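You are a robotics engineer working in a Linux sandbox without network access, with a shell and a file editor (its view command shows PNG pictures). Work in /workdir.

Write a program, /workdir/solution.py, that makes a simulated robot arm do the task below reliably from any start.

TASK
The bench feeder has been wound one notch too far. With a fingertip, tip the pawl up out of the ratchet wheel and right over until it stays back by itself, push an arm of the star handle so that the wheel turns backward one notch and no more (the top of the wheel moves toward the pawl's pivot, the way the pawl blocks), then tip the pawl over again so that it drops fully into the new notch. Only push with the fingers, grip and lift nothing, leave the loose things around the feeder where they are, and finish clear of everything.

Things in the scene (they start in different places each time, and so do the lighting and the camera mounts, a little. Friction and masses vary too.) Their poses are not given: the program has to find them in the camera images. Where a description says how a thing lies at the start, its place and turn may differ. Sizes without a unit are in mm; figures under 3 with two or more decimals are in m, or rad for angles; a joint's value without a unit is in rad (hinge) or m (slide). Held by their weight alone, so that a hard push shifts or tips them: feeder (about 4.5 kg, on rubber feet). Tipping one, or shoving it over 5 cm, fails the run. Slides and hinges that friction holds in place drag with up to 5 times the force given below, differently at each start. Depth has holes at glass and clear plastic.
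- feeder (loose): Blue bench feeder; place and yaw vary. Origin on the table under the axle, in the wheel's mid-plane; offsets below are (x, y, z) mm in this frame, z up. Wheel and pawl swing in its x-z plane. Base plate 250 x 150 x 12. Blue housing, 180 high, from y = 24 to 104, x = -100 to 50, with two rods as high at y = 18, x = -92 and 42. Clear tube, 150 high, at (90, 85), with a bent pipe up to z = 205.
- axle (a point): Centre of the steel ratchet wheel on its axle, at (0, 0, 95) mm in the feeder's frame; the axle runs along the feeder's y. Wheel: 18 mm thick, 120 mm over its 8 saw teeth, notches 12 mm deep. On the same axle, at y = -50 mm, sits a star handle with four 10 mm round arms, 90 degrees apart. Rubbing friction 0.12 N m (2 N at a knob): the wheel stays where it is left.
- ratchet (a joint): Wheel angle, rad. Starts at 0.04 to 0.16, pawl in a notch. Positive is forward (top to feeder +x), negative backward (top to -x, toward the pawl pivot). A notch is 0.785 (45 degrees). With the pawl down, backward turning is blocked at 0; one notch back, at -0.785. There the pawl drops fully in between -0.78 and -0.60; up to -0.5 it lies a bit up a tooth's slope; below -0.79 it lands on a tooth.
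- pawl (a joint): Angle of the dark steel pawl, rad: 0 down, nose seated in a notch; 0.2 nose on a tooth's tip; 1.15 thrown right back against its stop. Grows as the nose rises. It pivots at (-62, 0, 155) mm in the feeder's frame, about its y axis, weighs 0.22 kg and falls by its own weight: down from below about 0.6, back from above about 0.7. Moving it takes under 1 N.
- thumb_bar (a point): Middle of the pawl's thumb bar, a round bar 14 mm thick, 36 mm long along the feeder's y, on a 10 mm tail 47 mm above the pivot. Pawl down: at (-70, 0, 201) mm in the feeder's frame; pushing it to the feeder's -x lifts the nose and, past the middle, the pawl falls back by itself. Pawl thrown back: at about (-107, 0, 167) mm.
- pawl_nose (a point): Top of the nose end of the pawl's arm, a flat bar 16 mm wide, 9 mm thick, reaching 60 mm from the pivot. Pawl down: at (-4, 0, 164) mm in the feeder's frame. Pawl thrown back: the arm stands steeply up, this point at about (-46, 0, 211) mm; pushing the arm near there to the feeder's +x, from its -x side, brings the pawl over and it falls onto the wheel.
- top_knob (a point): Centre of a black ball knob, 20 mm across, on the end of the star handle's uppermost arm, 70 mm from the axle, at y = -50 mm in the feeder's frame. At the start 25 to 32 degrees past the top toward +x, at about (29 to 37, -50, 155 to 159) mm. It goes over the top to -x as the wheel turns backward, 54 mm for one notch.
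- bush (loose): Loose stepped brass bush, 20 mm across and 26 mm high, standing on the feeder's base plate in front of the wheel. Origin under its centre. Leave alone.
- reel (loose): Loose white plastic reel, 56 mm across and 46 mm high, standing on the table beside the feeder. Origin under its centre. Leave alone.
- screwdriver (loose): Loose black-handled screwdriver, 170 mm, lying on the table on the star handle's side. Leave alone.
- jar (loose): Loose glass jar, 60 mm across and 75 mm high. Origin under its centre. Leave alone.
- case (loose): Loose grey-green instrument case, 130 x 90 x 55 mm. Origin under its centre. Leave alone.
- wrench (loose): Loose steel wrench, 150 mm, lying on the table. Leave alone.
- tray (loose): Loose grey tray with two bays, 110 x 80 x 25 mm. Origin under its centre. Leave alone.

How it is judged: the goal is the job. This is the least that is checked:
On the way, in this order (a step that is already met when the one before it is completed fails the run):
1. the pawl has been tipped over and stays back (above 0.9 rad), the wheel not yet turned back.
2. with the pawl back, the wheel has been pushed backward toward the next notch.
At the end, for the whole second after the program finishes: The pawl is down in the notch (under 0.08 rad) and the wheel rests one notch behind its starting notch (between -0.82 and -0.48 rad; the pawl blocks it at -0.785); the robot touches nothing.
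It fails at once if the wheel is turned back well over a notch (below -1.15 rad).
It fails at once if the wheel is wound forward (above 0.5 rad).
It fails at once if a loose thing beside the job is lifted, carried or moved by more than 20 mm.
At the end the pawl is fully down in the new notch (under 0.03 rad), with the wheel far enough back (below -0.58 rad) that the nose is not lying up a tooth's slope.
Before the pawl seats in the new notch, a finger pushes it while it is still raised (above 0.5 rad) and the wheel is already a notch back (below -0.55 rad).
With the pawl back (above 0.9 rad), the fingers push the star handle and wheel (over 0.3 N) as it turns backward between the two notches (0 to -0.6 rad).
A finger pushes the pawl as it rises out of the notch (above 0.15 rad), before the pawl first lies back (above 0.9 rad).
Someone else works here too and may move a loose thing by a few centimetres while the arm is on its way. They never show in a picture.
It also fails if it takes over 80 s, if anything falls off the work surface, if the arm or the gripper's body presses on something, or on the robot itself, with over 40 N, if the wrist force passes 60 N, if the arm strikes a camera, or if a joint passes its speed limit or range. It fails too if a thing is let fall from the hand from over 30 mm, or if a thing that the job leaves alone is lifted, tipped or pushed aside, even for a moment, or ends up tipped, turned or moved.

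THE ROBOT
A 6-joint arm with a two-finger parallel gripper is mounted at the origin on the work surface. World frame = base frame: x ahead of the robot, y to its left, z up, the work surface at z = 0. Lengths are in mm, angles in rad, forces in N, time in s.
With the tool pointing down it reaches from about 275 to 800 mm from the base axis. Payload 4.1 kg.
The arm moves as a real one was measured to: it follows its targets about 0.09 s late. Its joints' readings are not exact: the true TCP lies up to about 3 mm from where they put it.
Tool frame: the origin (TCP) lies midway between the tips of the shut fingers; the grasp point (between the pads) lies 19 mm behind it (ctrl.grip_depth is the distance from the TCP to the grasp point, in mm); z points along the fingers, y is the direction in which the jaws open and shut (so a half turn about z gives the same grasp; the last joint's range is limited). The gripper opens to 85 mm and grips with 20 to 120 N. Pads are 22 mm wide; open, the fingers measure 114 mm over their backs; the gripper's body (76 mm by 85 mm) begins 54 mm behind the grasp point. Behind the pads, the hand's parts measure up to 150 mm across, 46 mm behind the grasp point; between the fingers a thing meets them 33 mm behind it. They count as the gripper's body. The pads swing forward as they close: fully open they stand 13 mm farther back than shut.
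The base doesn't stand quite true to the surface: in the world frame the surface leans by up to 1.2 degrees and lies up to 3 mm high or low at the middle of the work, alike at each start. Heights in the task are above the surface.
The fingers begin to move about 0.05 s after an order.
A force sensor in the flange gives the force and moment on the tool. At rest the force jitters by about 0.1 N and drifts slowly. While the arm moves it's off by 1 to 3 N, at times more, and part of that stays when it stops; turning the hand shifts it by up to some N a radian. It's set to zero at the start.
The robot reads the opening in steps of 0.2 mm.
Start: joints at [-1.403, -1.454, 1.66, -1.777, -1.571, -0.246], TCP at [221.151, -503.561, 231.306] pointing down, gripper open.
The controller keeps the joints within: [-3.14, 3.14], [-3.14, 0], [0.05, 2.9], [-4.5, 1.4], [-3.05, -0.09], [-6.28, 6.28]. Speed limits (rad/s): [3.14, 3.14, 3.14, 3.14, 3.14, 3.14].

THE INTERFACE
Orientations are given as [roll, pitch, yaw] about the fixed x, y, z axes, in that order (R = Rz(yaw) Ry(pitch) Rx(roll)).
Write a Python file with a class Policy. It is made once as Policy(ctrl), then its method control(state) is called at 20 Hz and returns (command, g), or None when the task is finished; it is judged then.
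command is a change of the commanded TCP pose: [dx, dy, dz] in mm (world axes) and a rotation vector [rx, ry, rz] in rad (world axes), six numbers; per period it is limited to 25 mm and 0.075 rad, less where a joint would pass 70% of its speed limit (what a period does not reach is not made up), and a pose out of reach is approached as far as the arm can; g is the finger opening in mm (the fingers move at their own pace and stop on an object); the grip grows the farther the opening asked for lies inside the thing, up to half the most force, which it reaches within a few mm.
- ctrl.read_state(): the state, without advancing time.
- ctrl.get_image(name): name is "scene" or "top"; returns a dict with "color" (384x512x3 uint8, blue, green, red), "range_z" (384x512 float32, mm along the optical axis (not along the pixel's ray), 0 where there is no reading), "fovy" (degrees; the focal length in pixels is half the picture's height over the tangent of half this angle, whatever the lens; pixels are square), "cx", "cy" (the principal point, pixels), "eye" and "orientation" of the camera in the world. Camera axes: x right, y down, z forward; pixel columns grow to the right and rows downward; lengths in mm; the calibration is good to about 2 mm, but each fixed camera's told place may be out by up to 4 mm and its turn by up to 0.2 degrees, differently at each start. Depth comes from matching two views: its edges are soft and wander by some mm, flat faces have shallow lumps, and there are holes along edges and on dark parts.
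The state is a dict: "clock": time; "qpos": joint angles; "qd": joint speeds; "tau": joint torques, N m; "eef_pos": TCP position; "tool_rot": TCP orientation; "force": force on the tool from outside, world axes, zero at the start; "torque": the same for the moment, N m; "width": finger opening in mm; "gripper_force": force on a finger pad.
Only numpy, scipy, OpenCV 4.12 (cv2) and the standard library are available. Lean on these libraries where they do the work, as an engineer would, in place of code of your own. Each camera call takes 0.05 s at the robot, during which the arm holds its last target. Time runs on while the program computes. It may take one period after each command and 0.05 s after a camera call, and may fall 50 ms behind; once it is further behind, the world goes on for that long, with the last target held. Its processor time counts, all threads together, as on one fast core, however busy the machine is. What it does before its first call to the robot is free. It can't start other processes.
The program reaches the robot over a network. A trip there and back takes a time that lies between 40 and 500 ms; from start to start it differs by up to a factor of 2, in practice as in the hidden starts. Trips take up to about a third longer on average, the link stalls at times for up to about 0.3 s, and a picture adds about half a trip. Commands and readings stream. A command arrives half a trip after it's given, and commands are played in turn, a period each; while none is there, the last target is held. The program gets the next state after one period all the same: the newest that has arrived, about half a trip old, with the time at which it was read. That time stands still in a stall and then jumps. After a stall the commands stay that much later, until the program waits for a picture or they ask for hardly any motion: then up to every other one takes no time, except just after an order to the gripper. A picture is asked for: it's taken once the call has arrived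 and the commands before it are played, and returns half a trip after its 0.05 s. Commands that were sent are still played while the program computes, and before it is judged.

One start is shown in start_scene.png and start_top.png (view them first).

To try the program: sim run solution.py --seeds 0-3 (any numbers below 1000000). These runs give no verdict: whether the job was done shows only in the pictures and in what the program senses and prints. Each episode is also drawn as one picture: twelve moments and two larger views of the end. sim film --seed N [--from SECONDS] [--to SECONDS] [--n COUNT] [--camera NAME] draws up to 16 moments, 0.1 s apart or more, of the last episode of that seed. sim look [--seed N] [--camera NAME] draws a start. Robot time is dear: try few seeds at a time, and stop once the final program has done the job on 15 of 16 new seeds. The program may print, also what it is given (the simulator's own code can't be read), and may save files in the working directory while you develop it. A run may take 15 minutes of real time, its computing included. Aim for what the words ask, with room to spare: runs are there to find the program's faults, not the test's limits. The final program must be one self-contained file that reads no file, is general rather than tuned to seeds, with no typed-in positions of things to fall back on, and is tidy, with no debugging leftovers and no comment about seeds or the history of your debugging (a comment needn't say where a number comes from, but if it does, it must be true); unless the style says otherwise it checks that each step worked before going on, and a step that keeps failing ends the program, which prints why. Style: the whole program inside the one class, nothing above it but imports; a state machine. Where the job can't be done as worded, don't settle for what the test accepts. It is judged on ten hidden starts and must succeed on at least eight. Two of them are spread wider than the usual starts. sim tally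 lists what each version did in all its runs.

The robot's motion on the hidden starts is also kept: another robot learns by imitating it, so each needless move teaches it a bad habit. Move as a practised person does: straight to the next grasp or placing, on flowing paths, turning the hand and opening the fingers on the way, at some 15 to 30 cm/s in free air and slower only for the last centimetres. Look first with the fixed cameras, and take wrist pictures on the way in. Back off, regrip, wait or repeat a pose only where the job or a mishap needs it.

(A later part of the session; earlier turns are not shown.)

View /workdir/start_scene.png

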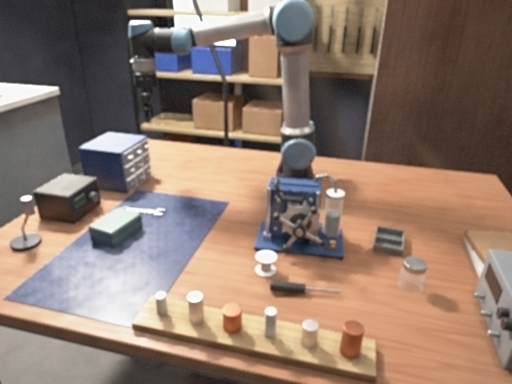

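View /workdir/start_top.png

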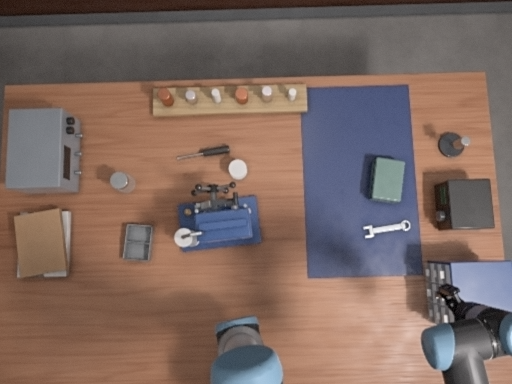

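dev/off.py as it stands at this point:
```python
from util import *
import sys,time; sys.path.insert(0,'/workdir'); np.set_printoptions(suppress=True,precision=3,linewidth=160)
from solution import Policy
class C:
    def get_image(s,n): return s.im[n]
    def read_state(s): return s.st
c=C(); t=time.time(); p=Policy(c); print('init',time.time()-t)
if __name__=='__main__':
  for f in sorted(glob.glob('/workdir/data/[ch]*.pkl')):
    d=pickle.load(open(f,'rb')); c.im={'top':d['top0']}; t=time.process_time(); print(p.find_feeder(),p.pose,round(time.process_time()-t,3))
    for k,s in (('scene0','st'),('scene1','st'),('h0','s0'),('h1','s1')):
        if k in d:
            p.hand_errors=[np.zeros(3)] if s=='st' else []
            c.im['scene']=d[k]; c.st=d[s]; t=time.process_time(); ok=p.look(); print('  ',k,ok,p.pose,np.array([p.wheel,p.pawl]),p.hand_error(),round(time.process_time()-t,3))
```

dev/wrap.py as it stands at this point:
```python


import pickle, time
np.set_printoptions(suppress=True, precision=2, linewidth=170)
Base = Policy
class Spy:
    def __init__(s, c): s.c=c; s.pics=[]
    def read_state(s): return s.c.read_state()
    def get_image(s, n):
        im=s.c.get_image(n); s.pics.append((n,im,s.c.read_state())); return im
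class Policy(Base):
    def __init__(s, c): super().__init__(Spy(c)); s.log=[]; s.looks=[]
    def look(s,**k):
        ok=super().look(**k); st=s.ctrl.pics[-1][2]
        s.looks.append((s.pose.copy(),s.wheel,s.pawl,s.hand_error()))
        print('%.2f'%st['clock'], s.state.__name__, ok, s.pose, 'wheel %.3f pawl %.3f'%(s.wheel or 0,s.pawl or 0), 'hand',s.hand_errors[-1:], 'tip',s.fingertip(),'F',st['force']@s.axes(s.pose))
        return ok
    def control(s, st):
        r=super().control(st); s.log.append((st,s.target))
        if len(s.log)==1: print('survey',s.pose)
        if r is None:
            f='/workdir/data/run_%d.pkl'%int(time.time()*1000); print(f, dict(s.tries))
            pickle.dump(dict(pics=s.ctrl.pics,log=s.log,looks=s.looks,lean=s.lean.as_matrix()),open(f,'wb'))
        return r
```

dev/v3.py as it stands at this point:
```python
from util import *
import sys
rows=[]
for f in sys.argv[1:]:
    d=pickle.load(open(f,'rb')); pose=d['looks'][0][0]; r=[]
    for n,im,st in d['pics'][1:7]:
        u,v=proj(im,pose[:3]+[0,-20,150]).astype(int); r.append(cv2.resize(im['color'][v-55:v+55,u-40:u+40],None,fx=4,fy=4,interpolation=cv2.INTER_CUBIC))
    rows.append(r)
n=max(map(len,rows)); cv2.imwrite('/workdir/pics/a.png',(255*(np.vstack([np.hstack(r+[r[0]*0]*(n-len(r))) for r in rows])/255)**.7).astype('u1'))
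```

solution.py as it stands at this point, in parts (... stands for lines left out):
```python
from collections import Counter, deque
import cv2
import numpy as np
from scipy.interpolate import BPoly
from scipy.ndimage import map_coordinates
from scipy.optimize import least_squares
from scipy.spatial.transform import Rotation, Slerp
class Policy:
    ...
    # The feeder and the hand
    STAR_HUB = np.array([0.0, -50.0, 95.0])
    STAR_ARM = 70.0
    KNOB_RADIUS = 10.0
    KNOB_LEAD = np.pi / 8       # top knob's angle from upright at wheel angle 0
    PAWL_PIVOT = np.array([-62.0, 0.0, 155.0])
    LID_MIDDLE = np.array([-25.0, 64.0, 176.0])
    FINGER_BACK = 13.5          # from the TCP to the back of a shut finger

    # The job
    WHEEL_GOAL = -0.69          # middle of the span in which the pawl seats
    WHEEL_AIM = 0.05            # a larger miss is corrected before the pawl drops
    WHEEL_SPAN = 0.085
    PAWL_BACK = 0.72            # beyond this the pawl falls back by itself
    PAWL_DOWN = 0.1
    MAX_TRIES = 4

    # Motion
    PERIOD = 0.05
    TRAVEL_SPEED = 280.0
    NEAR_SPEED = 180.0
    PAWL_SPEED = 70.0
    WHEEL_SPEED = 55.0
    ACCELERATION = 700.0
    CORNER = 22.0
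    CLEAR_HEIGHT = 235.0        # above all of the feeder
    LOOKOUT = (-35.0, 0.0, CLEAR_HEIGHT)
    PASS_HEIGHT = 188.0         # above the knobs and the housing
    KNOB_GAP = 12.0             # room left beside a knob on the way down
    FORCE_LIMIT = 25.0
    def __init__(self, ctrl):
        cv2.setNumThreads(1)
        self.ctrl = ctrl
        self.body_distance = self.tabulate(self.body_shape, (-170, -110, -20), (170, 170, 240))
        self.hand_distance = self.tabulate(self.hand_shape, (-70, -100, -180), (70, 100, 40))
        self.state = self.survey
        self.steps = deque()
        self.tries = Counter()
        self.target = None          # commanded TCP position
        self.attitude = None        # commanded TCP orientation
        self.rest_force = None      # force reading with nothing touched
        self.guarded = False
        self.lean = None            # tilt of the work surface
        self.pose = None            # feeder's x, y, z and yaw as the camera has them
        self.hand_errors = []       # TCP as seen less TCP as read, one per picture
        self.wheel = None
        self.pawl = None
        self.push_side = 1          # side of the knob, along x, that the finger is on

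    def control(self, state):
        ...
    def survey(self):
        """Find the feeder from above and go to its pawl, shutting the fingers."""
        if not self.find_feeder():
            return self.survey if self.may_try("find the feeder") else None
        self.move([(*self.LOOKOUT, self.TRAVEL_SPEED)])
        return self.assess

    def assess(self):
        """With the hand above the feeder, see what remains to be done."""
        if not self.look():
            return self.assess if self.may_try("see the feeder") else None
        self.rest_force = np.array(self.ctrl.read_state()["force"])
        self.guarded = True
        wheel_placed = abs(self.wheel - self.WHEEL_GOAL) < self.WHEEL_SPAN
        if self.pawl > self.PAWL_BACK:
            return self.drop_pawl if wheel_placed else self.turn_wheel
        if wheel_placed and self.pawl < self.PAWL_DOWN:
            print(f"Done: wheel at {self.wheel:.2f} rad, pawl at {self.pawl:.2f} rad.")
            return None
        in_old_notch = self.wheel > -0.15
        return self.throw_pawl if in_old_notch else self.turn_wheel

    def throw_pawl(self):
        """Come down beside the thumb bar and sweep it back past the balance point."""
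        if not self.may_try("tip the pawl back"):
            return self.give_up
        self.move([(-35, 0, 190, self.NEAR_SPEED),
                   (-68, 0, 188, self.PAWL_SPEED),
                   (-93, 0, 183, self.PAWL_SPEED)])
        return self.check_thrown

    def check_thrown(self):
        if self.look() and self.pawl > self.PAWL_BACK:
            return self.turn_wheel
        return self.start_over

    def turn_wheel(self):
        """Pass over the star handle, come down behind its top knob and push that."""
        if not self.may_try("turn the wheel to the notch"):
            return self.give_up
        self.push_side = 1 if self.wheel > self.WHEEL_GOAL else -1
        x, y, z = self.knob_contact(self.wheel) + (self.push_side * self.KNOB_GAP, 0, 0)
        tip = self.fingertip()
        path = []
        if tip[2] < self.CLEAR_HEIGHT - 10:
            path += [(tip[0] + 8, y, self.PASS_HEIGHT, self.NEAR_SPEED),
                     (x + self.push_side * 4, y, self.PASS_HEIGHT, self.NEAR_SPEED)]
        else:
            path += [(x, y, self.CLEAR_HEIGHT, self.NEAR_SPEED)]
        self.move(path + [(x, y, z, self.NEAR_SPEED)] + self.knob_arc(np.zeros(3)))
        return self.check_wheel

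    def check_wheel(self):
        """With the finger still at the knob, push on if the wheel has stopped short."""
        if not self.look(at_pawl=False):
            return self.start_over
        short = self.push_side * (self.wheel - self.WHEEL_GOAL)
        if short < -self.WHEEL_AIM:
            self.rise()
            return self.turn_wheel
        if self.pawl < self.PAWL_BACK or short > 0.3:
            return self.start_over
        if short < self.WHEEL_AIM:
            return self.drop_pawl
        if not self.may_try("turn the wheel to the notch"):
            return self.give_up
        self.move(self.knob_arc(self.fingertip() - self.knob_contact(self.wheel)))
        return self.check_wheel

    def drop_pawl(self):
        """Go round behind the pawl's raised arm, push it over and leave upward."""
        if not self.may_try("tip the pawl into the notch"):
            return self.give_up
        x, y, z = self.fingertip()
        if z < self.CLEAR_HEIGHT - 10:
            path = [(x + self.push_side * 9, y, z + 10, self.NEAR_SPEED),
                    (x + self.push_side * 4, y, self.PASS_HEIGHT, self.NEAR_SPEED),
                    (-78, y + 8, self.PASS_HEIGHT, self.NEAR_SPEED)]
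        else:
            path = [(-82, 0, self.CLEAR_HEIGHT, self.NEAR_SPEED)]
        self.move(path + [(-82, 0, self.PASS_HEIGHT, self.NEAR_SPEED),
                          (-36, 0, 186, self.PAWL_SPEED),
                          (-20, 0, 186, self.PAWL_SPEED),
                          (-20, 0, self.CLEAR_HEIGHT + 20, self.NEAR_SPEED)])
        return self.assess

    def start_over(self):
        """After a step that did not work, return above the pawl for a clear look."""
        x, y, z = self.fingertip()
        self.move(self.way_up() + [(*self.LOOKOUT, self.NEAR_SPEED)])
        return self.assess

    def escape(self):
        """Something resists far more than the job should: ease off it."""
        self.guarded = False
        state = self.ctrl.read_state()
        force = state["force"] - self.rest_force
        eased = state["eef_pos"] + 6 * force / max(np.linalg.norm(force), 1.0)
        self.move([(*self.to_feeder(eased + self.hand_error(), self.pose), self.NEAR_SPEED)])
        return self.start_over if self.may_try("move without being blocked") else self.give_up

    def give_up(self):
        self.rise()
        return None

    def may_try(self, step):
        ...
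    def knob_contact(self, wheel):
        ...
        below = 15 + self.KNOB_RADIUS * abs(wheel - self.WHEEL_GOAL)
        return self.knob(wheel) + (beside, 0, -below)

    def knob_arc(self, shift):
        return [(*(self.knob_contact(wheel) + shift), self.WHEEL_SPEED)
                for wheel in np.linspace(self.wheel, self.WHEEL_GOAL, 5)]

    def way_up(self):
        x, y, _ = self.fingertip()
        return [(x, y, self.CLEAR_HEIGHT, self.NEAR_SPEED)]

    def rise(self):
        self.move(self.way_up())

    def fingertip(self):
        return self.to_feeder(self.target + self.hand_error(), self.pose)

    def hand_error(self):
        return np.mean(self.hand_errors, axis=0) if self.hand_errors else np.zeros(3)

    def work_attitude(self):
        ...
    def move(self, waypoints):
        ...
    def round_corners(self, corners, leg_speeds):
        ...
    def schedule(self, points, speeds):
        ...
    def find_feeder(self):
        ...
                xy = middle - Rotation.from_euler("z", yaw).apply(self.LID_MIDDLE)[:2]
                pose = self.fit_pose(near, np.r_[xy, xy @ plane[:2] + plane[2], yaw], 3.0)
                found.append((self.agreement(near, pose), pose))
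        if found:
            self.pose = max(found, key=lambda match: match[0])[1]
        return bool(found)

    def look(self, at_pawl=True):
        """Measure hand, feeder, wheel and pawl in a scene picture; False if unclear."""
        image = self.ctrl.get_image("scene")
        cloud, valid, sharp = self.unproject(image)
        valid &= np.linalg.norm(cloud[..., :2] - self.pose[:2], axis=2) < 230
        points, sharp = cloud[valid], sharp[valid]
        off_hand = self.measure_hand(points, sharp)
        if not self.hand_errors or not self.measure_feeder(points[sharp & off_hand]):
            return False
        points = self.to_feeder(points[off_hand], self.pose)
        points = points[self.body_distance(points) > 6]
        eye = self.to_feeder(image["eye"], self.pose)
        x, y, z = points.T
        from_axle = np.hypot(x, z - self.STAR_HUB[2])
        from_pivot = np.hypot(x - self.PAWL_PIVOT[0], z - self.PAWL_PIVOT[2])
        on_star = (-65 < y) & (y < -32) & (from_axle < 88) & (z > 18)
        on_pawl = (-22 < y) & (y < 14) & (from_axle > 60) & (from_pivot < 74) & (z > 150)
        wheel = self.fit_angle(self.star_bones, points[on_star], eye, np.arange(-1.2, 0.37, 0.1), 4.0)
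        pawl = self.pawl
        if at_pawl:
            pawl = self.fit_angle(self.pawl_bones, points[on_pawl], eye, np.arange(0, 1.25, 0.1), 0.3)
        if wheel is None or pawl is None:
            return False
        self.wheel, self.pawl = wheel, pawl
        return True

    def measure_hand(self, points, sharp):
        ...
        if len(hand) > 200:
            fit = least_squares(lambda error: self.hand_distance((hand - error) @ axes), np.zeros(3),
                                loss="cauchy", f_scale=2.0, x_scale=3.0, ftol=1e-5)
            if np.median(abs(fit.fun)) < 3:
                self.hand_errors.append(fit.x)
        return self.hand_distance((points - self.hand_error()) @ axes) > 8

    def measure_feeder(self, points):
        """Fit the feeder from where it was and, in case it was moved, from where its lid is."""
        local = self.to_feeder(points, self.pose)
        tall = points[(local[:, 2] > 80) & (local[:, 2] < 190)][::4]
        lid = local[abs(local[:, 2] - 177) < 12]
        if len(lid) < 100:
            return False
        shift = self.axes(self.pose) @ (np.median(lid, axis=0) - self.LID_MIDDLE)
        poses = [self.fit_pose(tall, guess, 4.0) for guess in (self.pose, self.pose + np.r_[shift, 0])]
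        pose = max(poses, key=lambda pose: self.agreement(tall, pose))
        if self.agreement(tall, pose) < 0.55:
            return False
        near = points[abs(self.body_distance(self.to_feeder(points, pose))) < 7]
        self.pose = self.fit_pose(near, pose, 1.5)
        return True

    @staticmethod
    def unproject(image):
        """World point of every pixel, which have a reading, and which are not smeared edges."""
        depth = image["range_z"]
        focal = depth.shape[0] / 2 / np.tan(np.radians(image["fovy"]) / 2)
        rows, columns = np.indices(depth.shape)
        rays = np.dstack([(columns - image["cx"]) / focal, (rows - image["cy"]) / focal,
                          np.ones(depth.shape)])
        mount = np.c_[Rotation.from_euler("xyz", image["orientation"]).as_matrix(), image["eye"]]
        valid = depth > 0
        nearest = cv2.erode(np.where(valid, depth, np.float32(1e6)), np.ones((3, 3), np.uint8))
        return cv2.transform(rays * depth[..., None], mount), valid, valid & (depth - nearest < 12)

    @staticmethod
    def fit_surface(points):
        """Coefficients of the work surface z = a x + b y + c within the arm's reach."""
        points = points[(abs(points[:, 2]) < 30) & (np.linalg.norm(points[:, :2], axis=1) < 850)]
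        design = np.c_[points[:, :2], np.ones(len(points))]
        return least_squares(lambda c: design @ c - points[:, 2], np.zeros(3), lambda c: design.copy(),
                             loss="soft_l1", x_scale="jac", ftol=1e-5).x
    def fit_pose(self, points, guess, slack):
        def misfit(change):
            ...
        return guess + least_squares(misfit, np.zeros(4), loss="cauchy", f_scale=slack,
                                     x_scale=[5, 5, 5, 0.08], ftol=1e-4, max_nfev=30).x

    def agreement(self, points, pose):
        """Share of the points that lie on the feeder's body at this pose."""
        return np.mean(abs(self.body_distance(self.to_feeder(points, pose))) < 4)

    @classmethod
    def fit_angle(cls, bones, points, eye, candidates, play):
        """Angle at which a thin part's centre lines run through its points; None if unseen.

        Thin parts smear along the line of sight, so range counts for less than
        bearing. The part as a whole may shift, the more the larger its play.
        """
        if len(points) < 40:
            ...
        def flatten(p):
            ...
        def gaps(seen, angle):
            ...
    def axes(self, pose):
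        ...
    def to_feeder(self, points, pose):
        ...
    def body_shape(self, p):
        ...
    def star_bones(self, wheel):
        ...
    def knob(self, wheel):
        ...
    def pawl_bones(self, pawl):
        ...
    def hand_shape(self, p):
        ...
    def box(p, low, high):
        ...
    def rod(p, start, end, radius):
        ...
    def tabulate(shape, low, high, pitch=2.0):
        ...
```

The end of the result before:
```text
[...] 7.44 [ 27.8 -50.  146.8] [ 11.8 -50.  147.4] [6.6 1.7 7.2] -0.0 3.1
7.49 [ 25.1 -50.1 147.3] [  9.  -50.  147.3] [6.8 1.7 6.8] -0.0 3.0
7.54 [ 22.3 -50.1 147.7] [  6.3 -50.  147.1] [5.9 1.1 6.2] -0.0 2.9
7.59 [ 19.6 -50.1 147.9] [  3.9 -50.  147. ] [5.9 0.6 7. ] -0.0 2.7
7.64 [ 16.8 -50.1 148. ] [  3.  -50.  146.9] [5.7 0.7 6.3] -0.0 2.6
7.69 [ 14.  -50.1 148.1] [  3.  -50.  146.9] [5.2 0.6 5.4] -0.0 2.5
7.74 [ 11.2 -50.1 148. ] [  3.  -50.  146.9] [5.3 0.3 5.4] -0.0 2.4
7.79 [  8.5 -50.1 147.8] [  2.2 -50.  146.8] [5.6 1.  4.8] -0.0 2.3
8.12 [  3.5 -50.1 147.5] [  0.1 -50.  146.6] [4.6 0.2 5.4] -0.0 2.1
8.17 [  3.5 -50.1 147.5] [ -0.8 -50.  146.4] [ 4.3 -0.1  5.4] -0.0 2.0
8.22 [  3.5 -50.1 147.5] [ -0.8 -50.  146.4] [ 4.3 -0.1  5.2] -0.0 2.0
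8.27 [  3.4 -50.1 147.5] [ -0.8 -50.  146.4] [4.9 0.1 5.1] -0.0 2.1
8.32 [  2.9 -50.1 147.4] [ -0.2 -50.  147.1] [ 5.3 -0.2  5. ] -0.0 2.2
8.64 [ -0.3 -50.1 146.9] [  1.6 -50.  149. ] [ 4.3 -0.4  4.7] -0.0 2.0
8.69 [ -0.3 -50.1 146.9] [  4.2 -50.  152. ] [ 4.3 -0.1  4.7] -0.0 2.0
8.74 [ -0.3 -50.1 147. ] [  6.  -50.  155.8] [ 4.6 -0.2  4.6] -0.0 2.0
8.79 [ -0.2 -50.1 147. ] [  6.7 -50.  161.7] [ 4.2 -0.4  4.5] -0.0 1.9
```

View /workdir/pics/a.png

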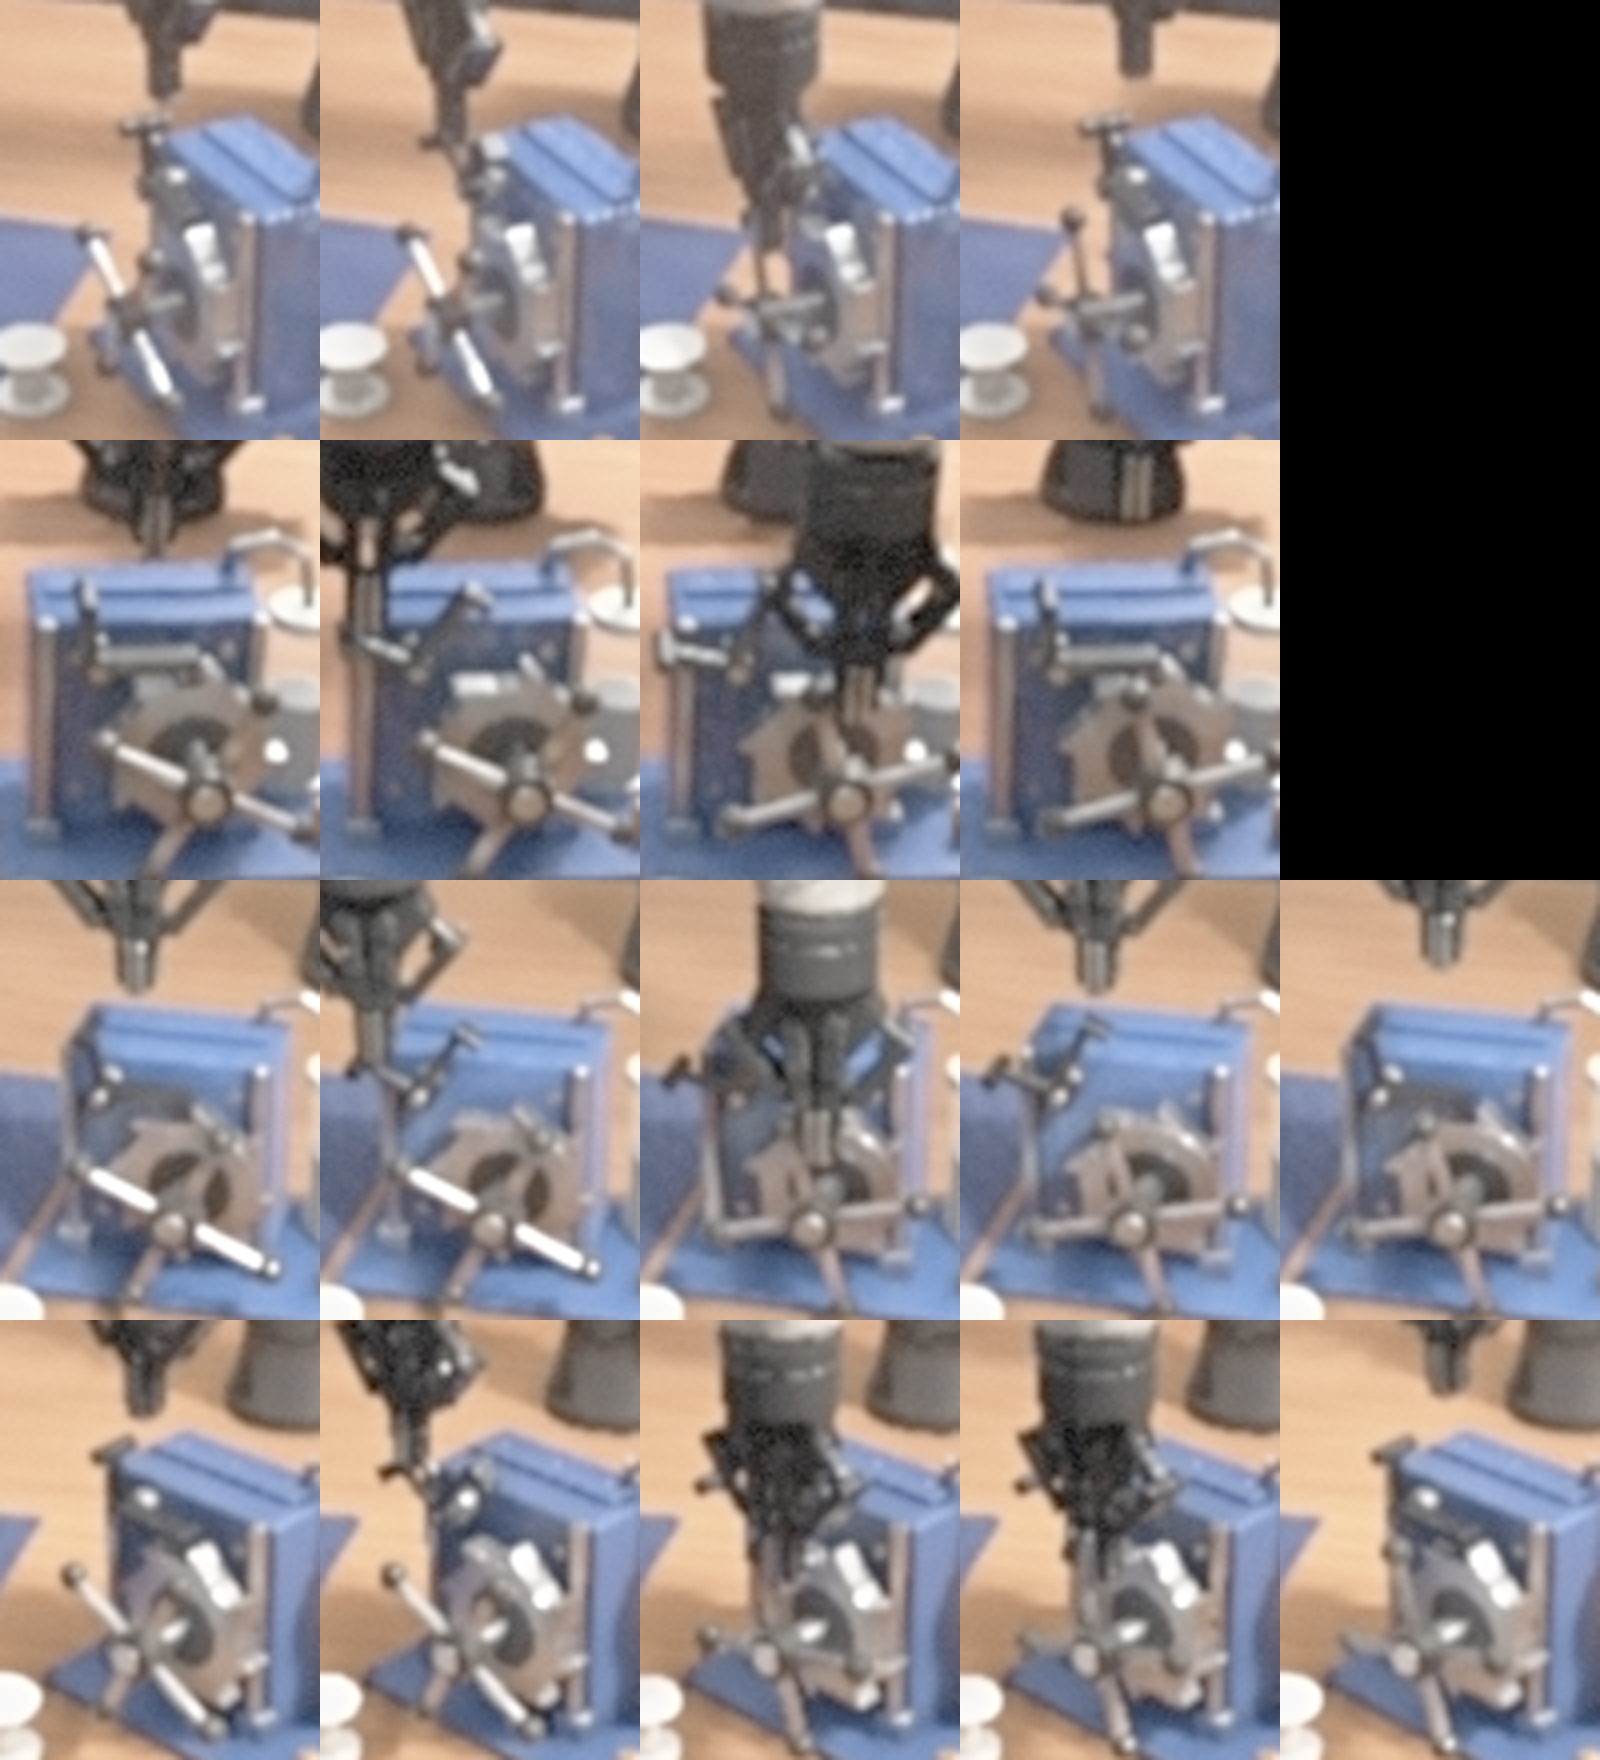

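```bash
cd /workdir; python3 - <<'E'
s=open('solution.py').read()
def sub(a,b,new):
    global s
    i=s.index(a); j=s.index(b,i); s=s[:i]+new+s[j:]
def rep(a,b):
    global s
    assert a in s,a; s=s.replace(a,b)
rep("FINGER_BACK = 13.5","FINGER_BACK = 13.0")
rep("WHEEL_AIM = 0.05 ","WHEEL_AIM = 0.055")
rep("    WHEEL_SPAN = 0.085\n","    WHEEL_SPAN = 0.085          # largest miss with which the pawl still seats\n")
sub('    def assess(self):','    def escape(self):','''    def assess(self):
        """With the hand above the feeder, see what remains to be done."""
        if not self.look_at_all():
            return self.assess if self.may_try("see the feeder") else None
        self.rest_force = np.array(self.ctrl.read_state()["force"])
        self.guarded = True
        miss = abs(self.wheel - self.WHEEL_GOAL)
        if self.pawl > self.PAWL_BACK:
            return self.drop_pawl if miss < self.WHEEL_AIM else self.turn_wheel
        if self.pawl > self.PAWL_DOWN or miss > self.WHEEL_SPAN:
            return self.throw_pawl
        print(f"Done: wheel at {self.wheel:.2f} rad, pawl at {self.pawl:.2f} rad.")
        return None

    def throw_pawl(self):
        """Come down beside the thumb bar and sweep it back past the balance point."""
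        if not self.may_try("tip the pawl back"):
            return self.give_up
        self.move([(-35, 0, 190, self.NEAR_SPEED),
                   (-68, 0, 188, self.PAWL_SPEED),
                   (-94, 0, 183, self.PAWL_SPEED)])
        return self.check_thrown

    def check_thrown(self):
        if self.look_at_all() and self.pawl > self.PAWL_BACK:
            return self.turn_wheel
        return self.start_over

    def turn_wheel(self):
        """Pass over the star handle, come down behind its top knob and push that."""
        if not self.may_try("turn the wheel to the notch"):
            return self.give_up
        tip = self.fingertip()
        path = self.leave_knob()
        if not path and not self.above_feeder():
            path = [(tip[0] + 8, self.STAR_HUB[1], self.PASS_HEIGHT, self.NEAR_SPEED)]
        self.push_side = 1 if self.wheel > self.WHEEL_GOAL else -1
        x, y, z = self.knob_contact(self.wheel) + (self.push_side * self.KNOB_GAP, 0, 0)
        path += [(x + self.push_side * 4, y, max(tip[2], self.PASS_HEIGHT), self.NEAR_SPEED),
                 (x, y, z, self.NEAR_SPEED)]
        self.move(path + self.knob_arc(np.zeros(3)))
        return self.check_wheel

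    def check_wheel(self):
        """With the finger still at the knob, correct the wheel if it is short or over."""
        if not self.look_at_wheel():
            return self.start_over
        short = self.push_side * (self.wheel - self.WHEEL_GOAL)
        if abs(short) < self.WHEEL_AIM:
            return self.drop_pawl
        shift = self.fingertip() - self.knob_contact(self.wheel)
        if np.linalg.norm(shift) > self.KNOB_GAP:       # the finger has lost the knob
            return self.start_over
        if short < 0:
            return self.turn_wheel
        if not self.may_try("turn the wheel to the notch"):
            return self.give_up
        self.move(self.knob_arc(shift))
        return self.check_wheel

    def drop_pawl(self):
        """Go round behind the pawl's raised arm, push it over and leave upward."""
        if not self.may_try("tip the pawl into the notch"):
            return self.give_up
        if self.above_feeder():
            path = [(-82, 0, self.CLEAR_HEIGHT, self.NEAR_SPEED)]
        else:
            path = self.leave_knob() + [(-78, -42, self.PASS_HEIGHT, self.NEAR_SPEED)]
        self.move(path + [(-82, 0, self.PASS_HEIGHT, self.NEAR_SPEED),
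                          (-36, 0, 186, self.PAWL_SPEED),
                          (-20, 0, 186, self.PAWL_SPEED),
                          (-20, 0, self.CLEAR_HEIGHT + 25, self.NEAR_SPEED)])
        return self.assess

    def start_over(self):
        """After a step that did not work, return above the pawl for a clear look."""
        self.move(self.way_up() + [(*self.LOOKOUT, self.NEAR_SPEED)])
        return self.assess

''')
rep("        self.rise()\n        return None","        self.move(self.way_up())\n        return None")
sub('    def way_up(self):','    def fingertip','''    def leave_knob(self):
        """Waypoints that lift the finger off the knob without rubbing; none if not there."""
        x, y, z = self.fingertip()
        if z > self.STAR_HUB[2] + self.STAR_ARM:
            return []
        return [(x + self.push_side * 9, y, z + 10, self.NEAR_SPEED),
                (x + self.push_side * 6, y, self.PASS_HEIGHT, self.NEAR_SPEED)]

    def way_up(self):
        x, y, _ = self.fingertip()
        return self.leave_knob() + [(x, y, self.CLEAR_HEIGHT, self.NEAR_SPEED)]

    def above_feeder(self):
        return self.fingertip()[2] > self.CLEAR_HEIGHT - 20

''')
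sub('    def look(self','    def measure_feeder','''    def look_at_all(self):
        """Measure hand, feeder, wheel and pawl in one picture; False if any is unclear."""
        points, sharp, eye = self.scene_points()
        self.measure_hand(points[sharp])
        free = self.from_hand(points, self.hand_error()) > 8
        return (len(self.hand_errors) > 0
                and self.measure_feeder(points[sharp & free])
                and self.measure_wheel(points[free], eye)
                and self.measure_pawl(points[free], eye))

    def look_at_wheel(self):
        """Measure the wheel alone, for when the hand hides the pawl and the housing."""
        points, _, eye = self.scene_points()
        return self.measure_wheel(points[self.from_hand(points, self.hand_error()) > 8], eye)

    def scene_points(self):
        """The scene camera's points around the feeder, which are sharp, and its own place."""
        image = self.ctrl.get_image("scene")
        cloud, valid, sharp = self.unproject(image)
        valid &= np.linalg.norm(cloud[..., :2] - self.pose[:2], axis=2) < 230
        return cloud[valid], sharp[valid], np.array(image["eye"])

    def from_hand(self, points, error):
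        return self.hand_distance((points - self.target - error) @ self.attitude.as_matrix())

    def measure_hand(self, points):
        """Note how far from its target the camera sees the hand."""
        hand = points[(self.from_hand(points, self.hand_error()) < 14)
                      & (points[:, 2] < self.target[2] + 155)]
        if len(hand) > 200:
            fit = least_squares(lambda error: self.from_hand(hand, error), np.zeros(3),
                                loss="cauchy", f_scale=2.0, x_scale=3.0, ftol=1e-5)
            if np.median(abs(fit.fun)) < 3:
                self.hand_errors.append(fit.x)

''')
rep('''    @staticmethod
    def unproject''','''    def measure_wheel(self, points, eye):
        local = self.to_feeder(points, self.pose)
        x, y, z = (local - self.STAR_HUB).T
        star = local[(-15 < y) & (y < 18) & (np.hypot(x, z) < 88) & (local[:, 2] > 18)]
        self.wheel = self.fit_angle(self.star_bones, star, eye, np.arange(-1.2, 0.37, 0.1), 4.0)
        return self.wheel is not None

    def measure_pawl(self, points, eye):
        local = self.to_feeder(points, self.pose)
        x, y, z = (local - self.PAWL_PIVOT).T
        pawl = local[(-22 < y) & (y < 14) & (np.hypot(x, z) < 74) & (z > -5)]
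        self.pawl = self.fit_angle(self.pawl_bones, pawl, eye, np.arange(0, 1.25, 0.1), 0.3)
        return self.pawl is not None

    @staticmethod
    def unproject''')
sub('    @classmethod\n    def fit_angle','    def axes','''    def fit_angle(self, bones, points, eye, candidates, play):
        """Angle at which a thin part's centre lines run through its points; None if unseen.

        Thin parts smear along the line of sight, so range counts for less than
        bearing. The part as a whole may shift, the more the larger its play.
        """
        points = points[self.body_distance(points) > 6]
        if len(points) < self.MIN_POINTS:
            return None
        eye = self.to_feeder(eye, self.pose)
        distance = np.linalg.norm(points.mean(axis=0) - eye)

        def flatten(p):
            ranges = np.linalg.norm(p - eye, axis=-1, keepdims=True)
            return (p - eye) / ranges * (distance + 0.35 * (ranges - distance))

        def gaps(p, angle):
            return np.min([self.rod(p, start, end, 0) for start, end in flatten(bones(angle))], axis=0)

        def misfit(change):
            turn, shift = change[0], change[1:]
            return np.r_[np.hypot(gaps(seen - shift, guess + turn), 1), 12 * shift / play]

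        seen = flatten(points)
        guess = min(candidates, key=lambda angle: np.minimum(gaps(seen, angle), 12).sum())
        seen = seen[gaps(seen, guess) < 14]
        if len(seen) < max(self.MIN_POINTS, 0.4 * len(points)):
            return None
        return guess + least_squares(misfit, np.zeros(4), x_scale=[0.04, 2, 2, 2], ftol=1e-4).x[0]

''')
rep("    MAX_TRIES = 4\n","    MAX_TRIES = 4\n    MIN_POINTS = 30             # fewest depth points from which an angle is trusted\n")
rep("# TCP as seen less TCP as read, one per picture","# TCP as seen less TCP as commanded, one per picture")
open('solution.py','w').write(s)
w=open('dev/wrap.py').read().replace("    def look(s,**k):\n        ok=super().look(**k); ","    def look_at_all(s): return s.note(super().look_at_all())\n    def look_at_wheel(s): return s.note(super().look_at_wheel())\n    def note(s,ok):\n        "); open('dev/wrap.py','w').write(w)
E
cat > dev/stress.py <<'E'
from off import *
rng=np.random.default_rng(0); ag=[]; A=p.agreement
def spy(a,b): r=A(a,b); ag.append(round(float(r),2)); return r
p.agreement=spy
for f in sorted(glob.glob('/workdir/data/*.pkl')):
    d=pickle.load(open(f,'rb'))
    if 'pics' in d: top=d['pics'][0][1]; _,sc,st=d['pics'][1]
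    elif 'h0' in d: top,sc,st=d['top0'],d['h0'],d['s0']
    else: top,sc=d['top0'],None
    c.im={'top':top,'scene':sc}; ag.clear(); p.find_feeder(); print('top',ag,end=' ')
    if sc is None: print(); continue
    p.target=st['eef_pos']; p.attitude=Rot.from_euler('xyz',st['tool_rot']); p.hand_errors=[]; ag.clear(); p.look_at_all(); ref=p.pose.copy(); he=p.hand_error(); print('scene',ag,ref,end=' ')
    bad=[];E=[]
    for k in range(30):
        a=rng.uniform(0,7); r=rng.uniform(10,65); dy=rng.uniform(-.3,.3); p.pose=ref+[r*np.cos(a),r*np.sin(a),rng.uniform(-8,8),dy]
        e=rng.uniform(-9,9,3); p.target=st['eef_pos']+he-e; p.hand_errors=[]
        ok=p.look_at_all(); E.append(abs(p.hand_error()-e))
        if not ok or abs(p.pose-ref)[:3].max()>1: bad.append((ok,round(r),round(dy,2)))
    print(bad,np.max(E,0))
E
python3 dev/stress.py
```

```bash
cd /workdir; time (for s in $(seq 10 49); do sim look --seed $s --camera top >/dev/null; done); ls pics | tail -3; python3 - <<'E'
import cv2,numpy as np,glob
L=[]
for s in range(10,50):
    im=cv2.imread(glob.glob(f'/workdir/pics/look_{s}*.png')[0]); im=cv2.resize(im,(512,384))[90:310,130:370].copy(); cv2.putText(im,str(s),(5,215),0,.7,(0,255,255),2); L.append(im)
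cv2.imwrite('/workdir/pics/a.png',np.vstack([np.hstack(L[i:i+8]) for i in range(0,40,8)]))
E
```

View /workdir/pics/a.png

```text
init 2.368647813796997
top [0.77, 0.61] 
top [0.77, 0.65] 
top [0.75, 0.63] 
top [0.77, 0.62] 
top [0.79, 0.66] 
top [0.76, 0.64] 
top [0.79, 0.63] scene [0.8, 0.8, 0.8] [ 505.359 -118.545   -1.153    1.159] [(False, 55, -0.01), (False, 22, -0.23), (False, 33, 0.2)] [0.3   0.103 0.851]
top [0.8, 0.67] scene [0.8, 0.8, 0.8] [510.465  11.64   -1.975   1.178] [(False, 45, -0.0), (False, 53, -0.01), (False, 54, -0.11), (False, 41, -0.24), (False, 41, -0.17), (False, 44, -0.26), (False, 29, -0.16), (False, 60, 0.19)] [0.061 0.153 0.964]
top [0.79, 0.65] scene [0.81, 0.51, 0.81] [588.275  59.326   1.221   1.301] [(False, 39, -0.02), (False, 32, -0.12), (False, 34, 0.21), (False, 44, -0.11), (False, 24, -0.21), (False, 58, -0.11), (False, 51, -0.2)] [0.268 0.225 1.708]
top [0.79, 0.62] scene [0.79, 0.41, 0.79] [456.075 176.754  -2.609   1.808] [(False, 43, 0.17), (False, 46, -0.14), (False, 26, 0.19), (False, 31, -0.1), (False, 42, -0.05), (False, 20, 0.16)] [0.172 0.178 1.681]
top [0.76, 0.64] scene [0.84, 0.84, 0.84] [531.384 -43.626   2.772   0.757] [] [0.285 0.152 0.256]
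top [0.79, 0.62] scene [0.77, 0.44, 0.77] [606.491 110.249  -3.521   1.85 ] [(False, 61, 0.18), (False, 57, 0.06), (False, 43, -0.21), (False, 53, -0.07), (False, 19, 0.02), (False, 40, -0.17), (False, 46, 0.06), (False, 42, -0.05), (False, 64, -0.25)] [0.099 0.205 0.641]
top [0.77, 0.63] scene [0.79, 0.46, 0.79] [581.284 -38.601  -3.346   1.588] [(False, 21, -0.03), (False, 58, -0.01), (False, 55, -0.1), (False, 25, -0.06), (False, 65, 0.13), (False, 28, -0.11), (False, 64, 0.05)] [0.091 0.128 0.109]
top [0.77, 0.64] scene [0.82, 0.82, 0.82] [581.316  19.212  -5.026   1.051] [(False, 41, -0.06), (False, 57, 0.13), (False, 59, -0.12)] [0.017 0.054 0.593]
```

```text
look_7.png
look_8.png
look_9.png

real	1m16.157s
user	0m1.065s
sys	0m0.316s
Traceback (most recent call last):
  File "<stdin>", line 4, in <module>
IndexError: list index out of range
```

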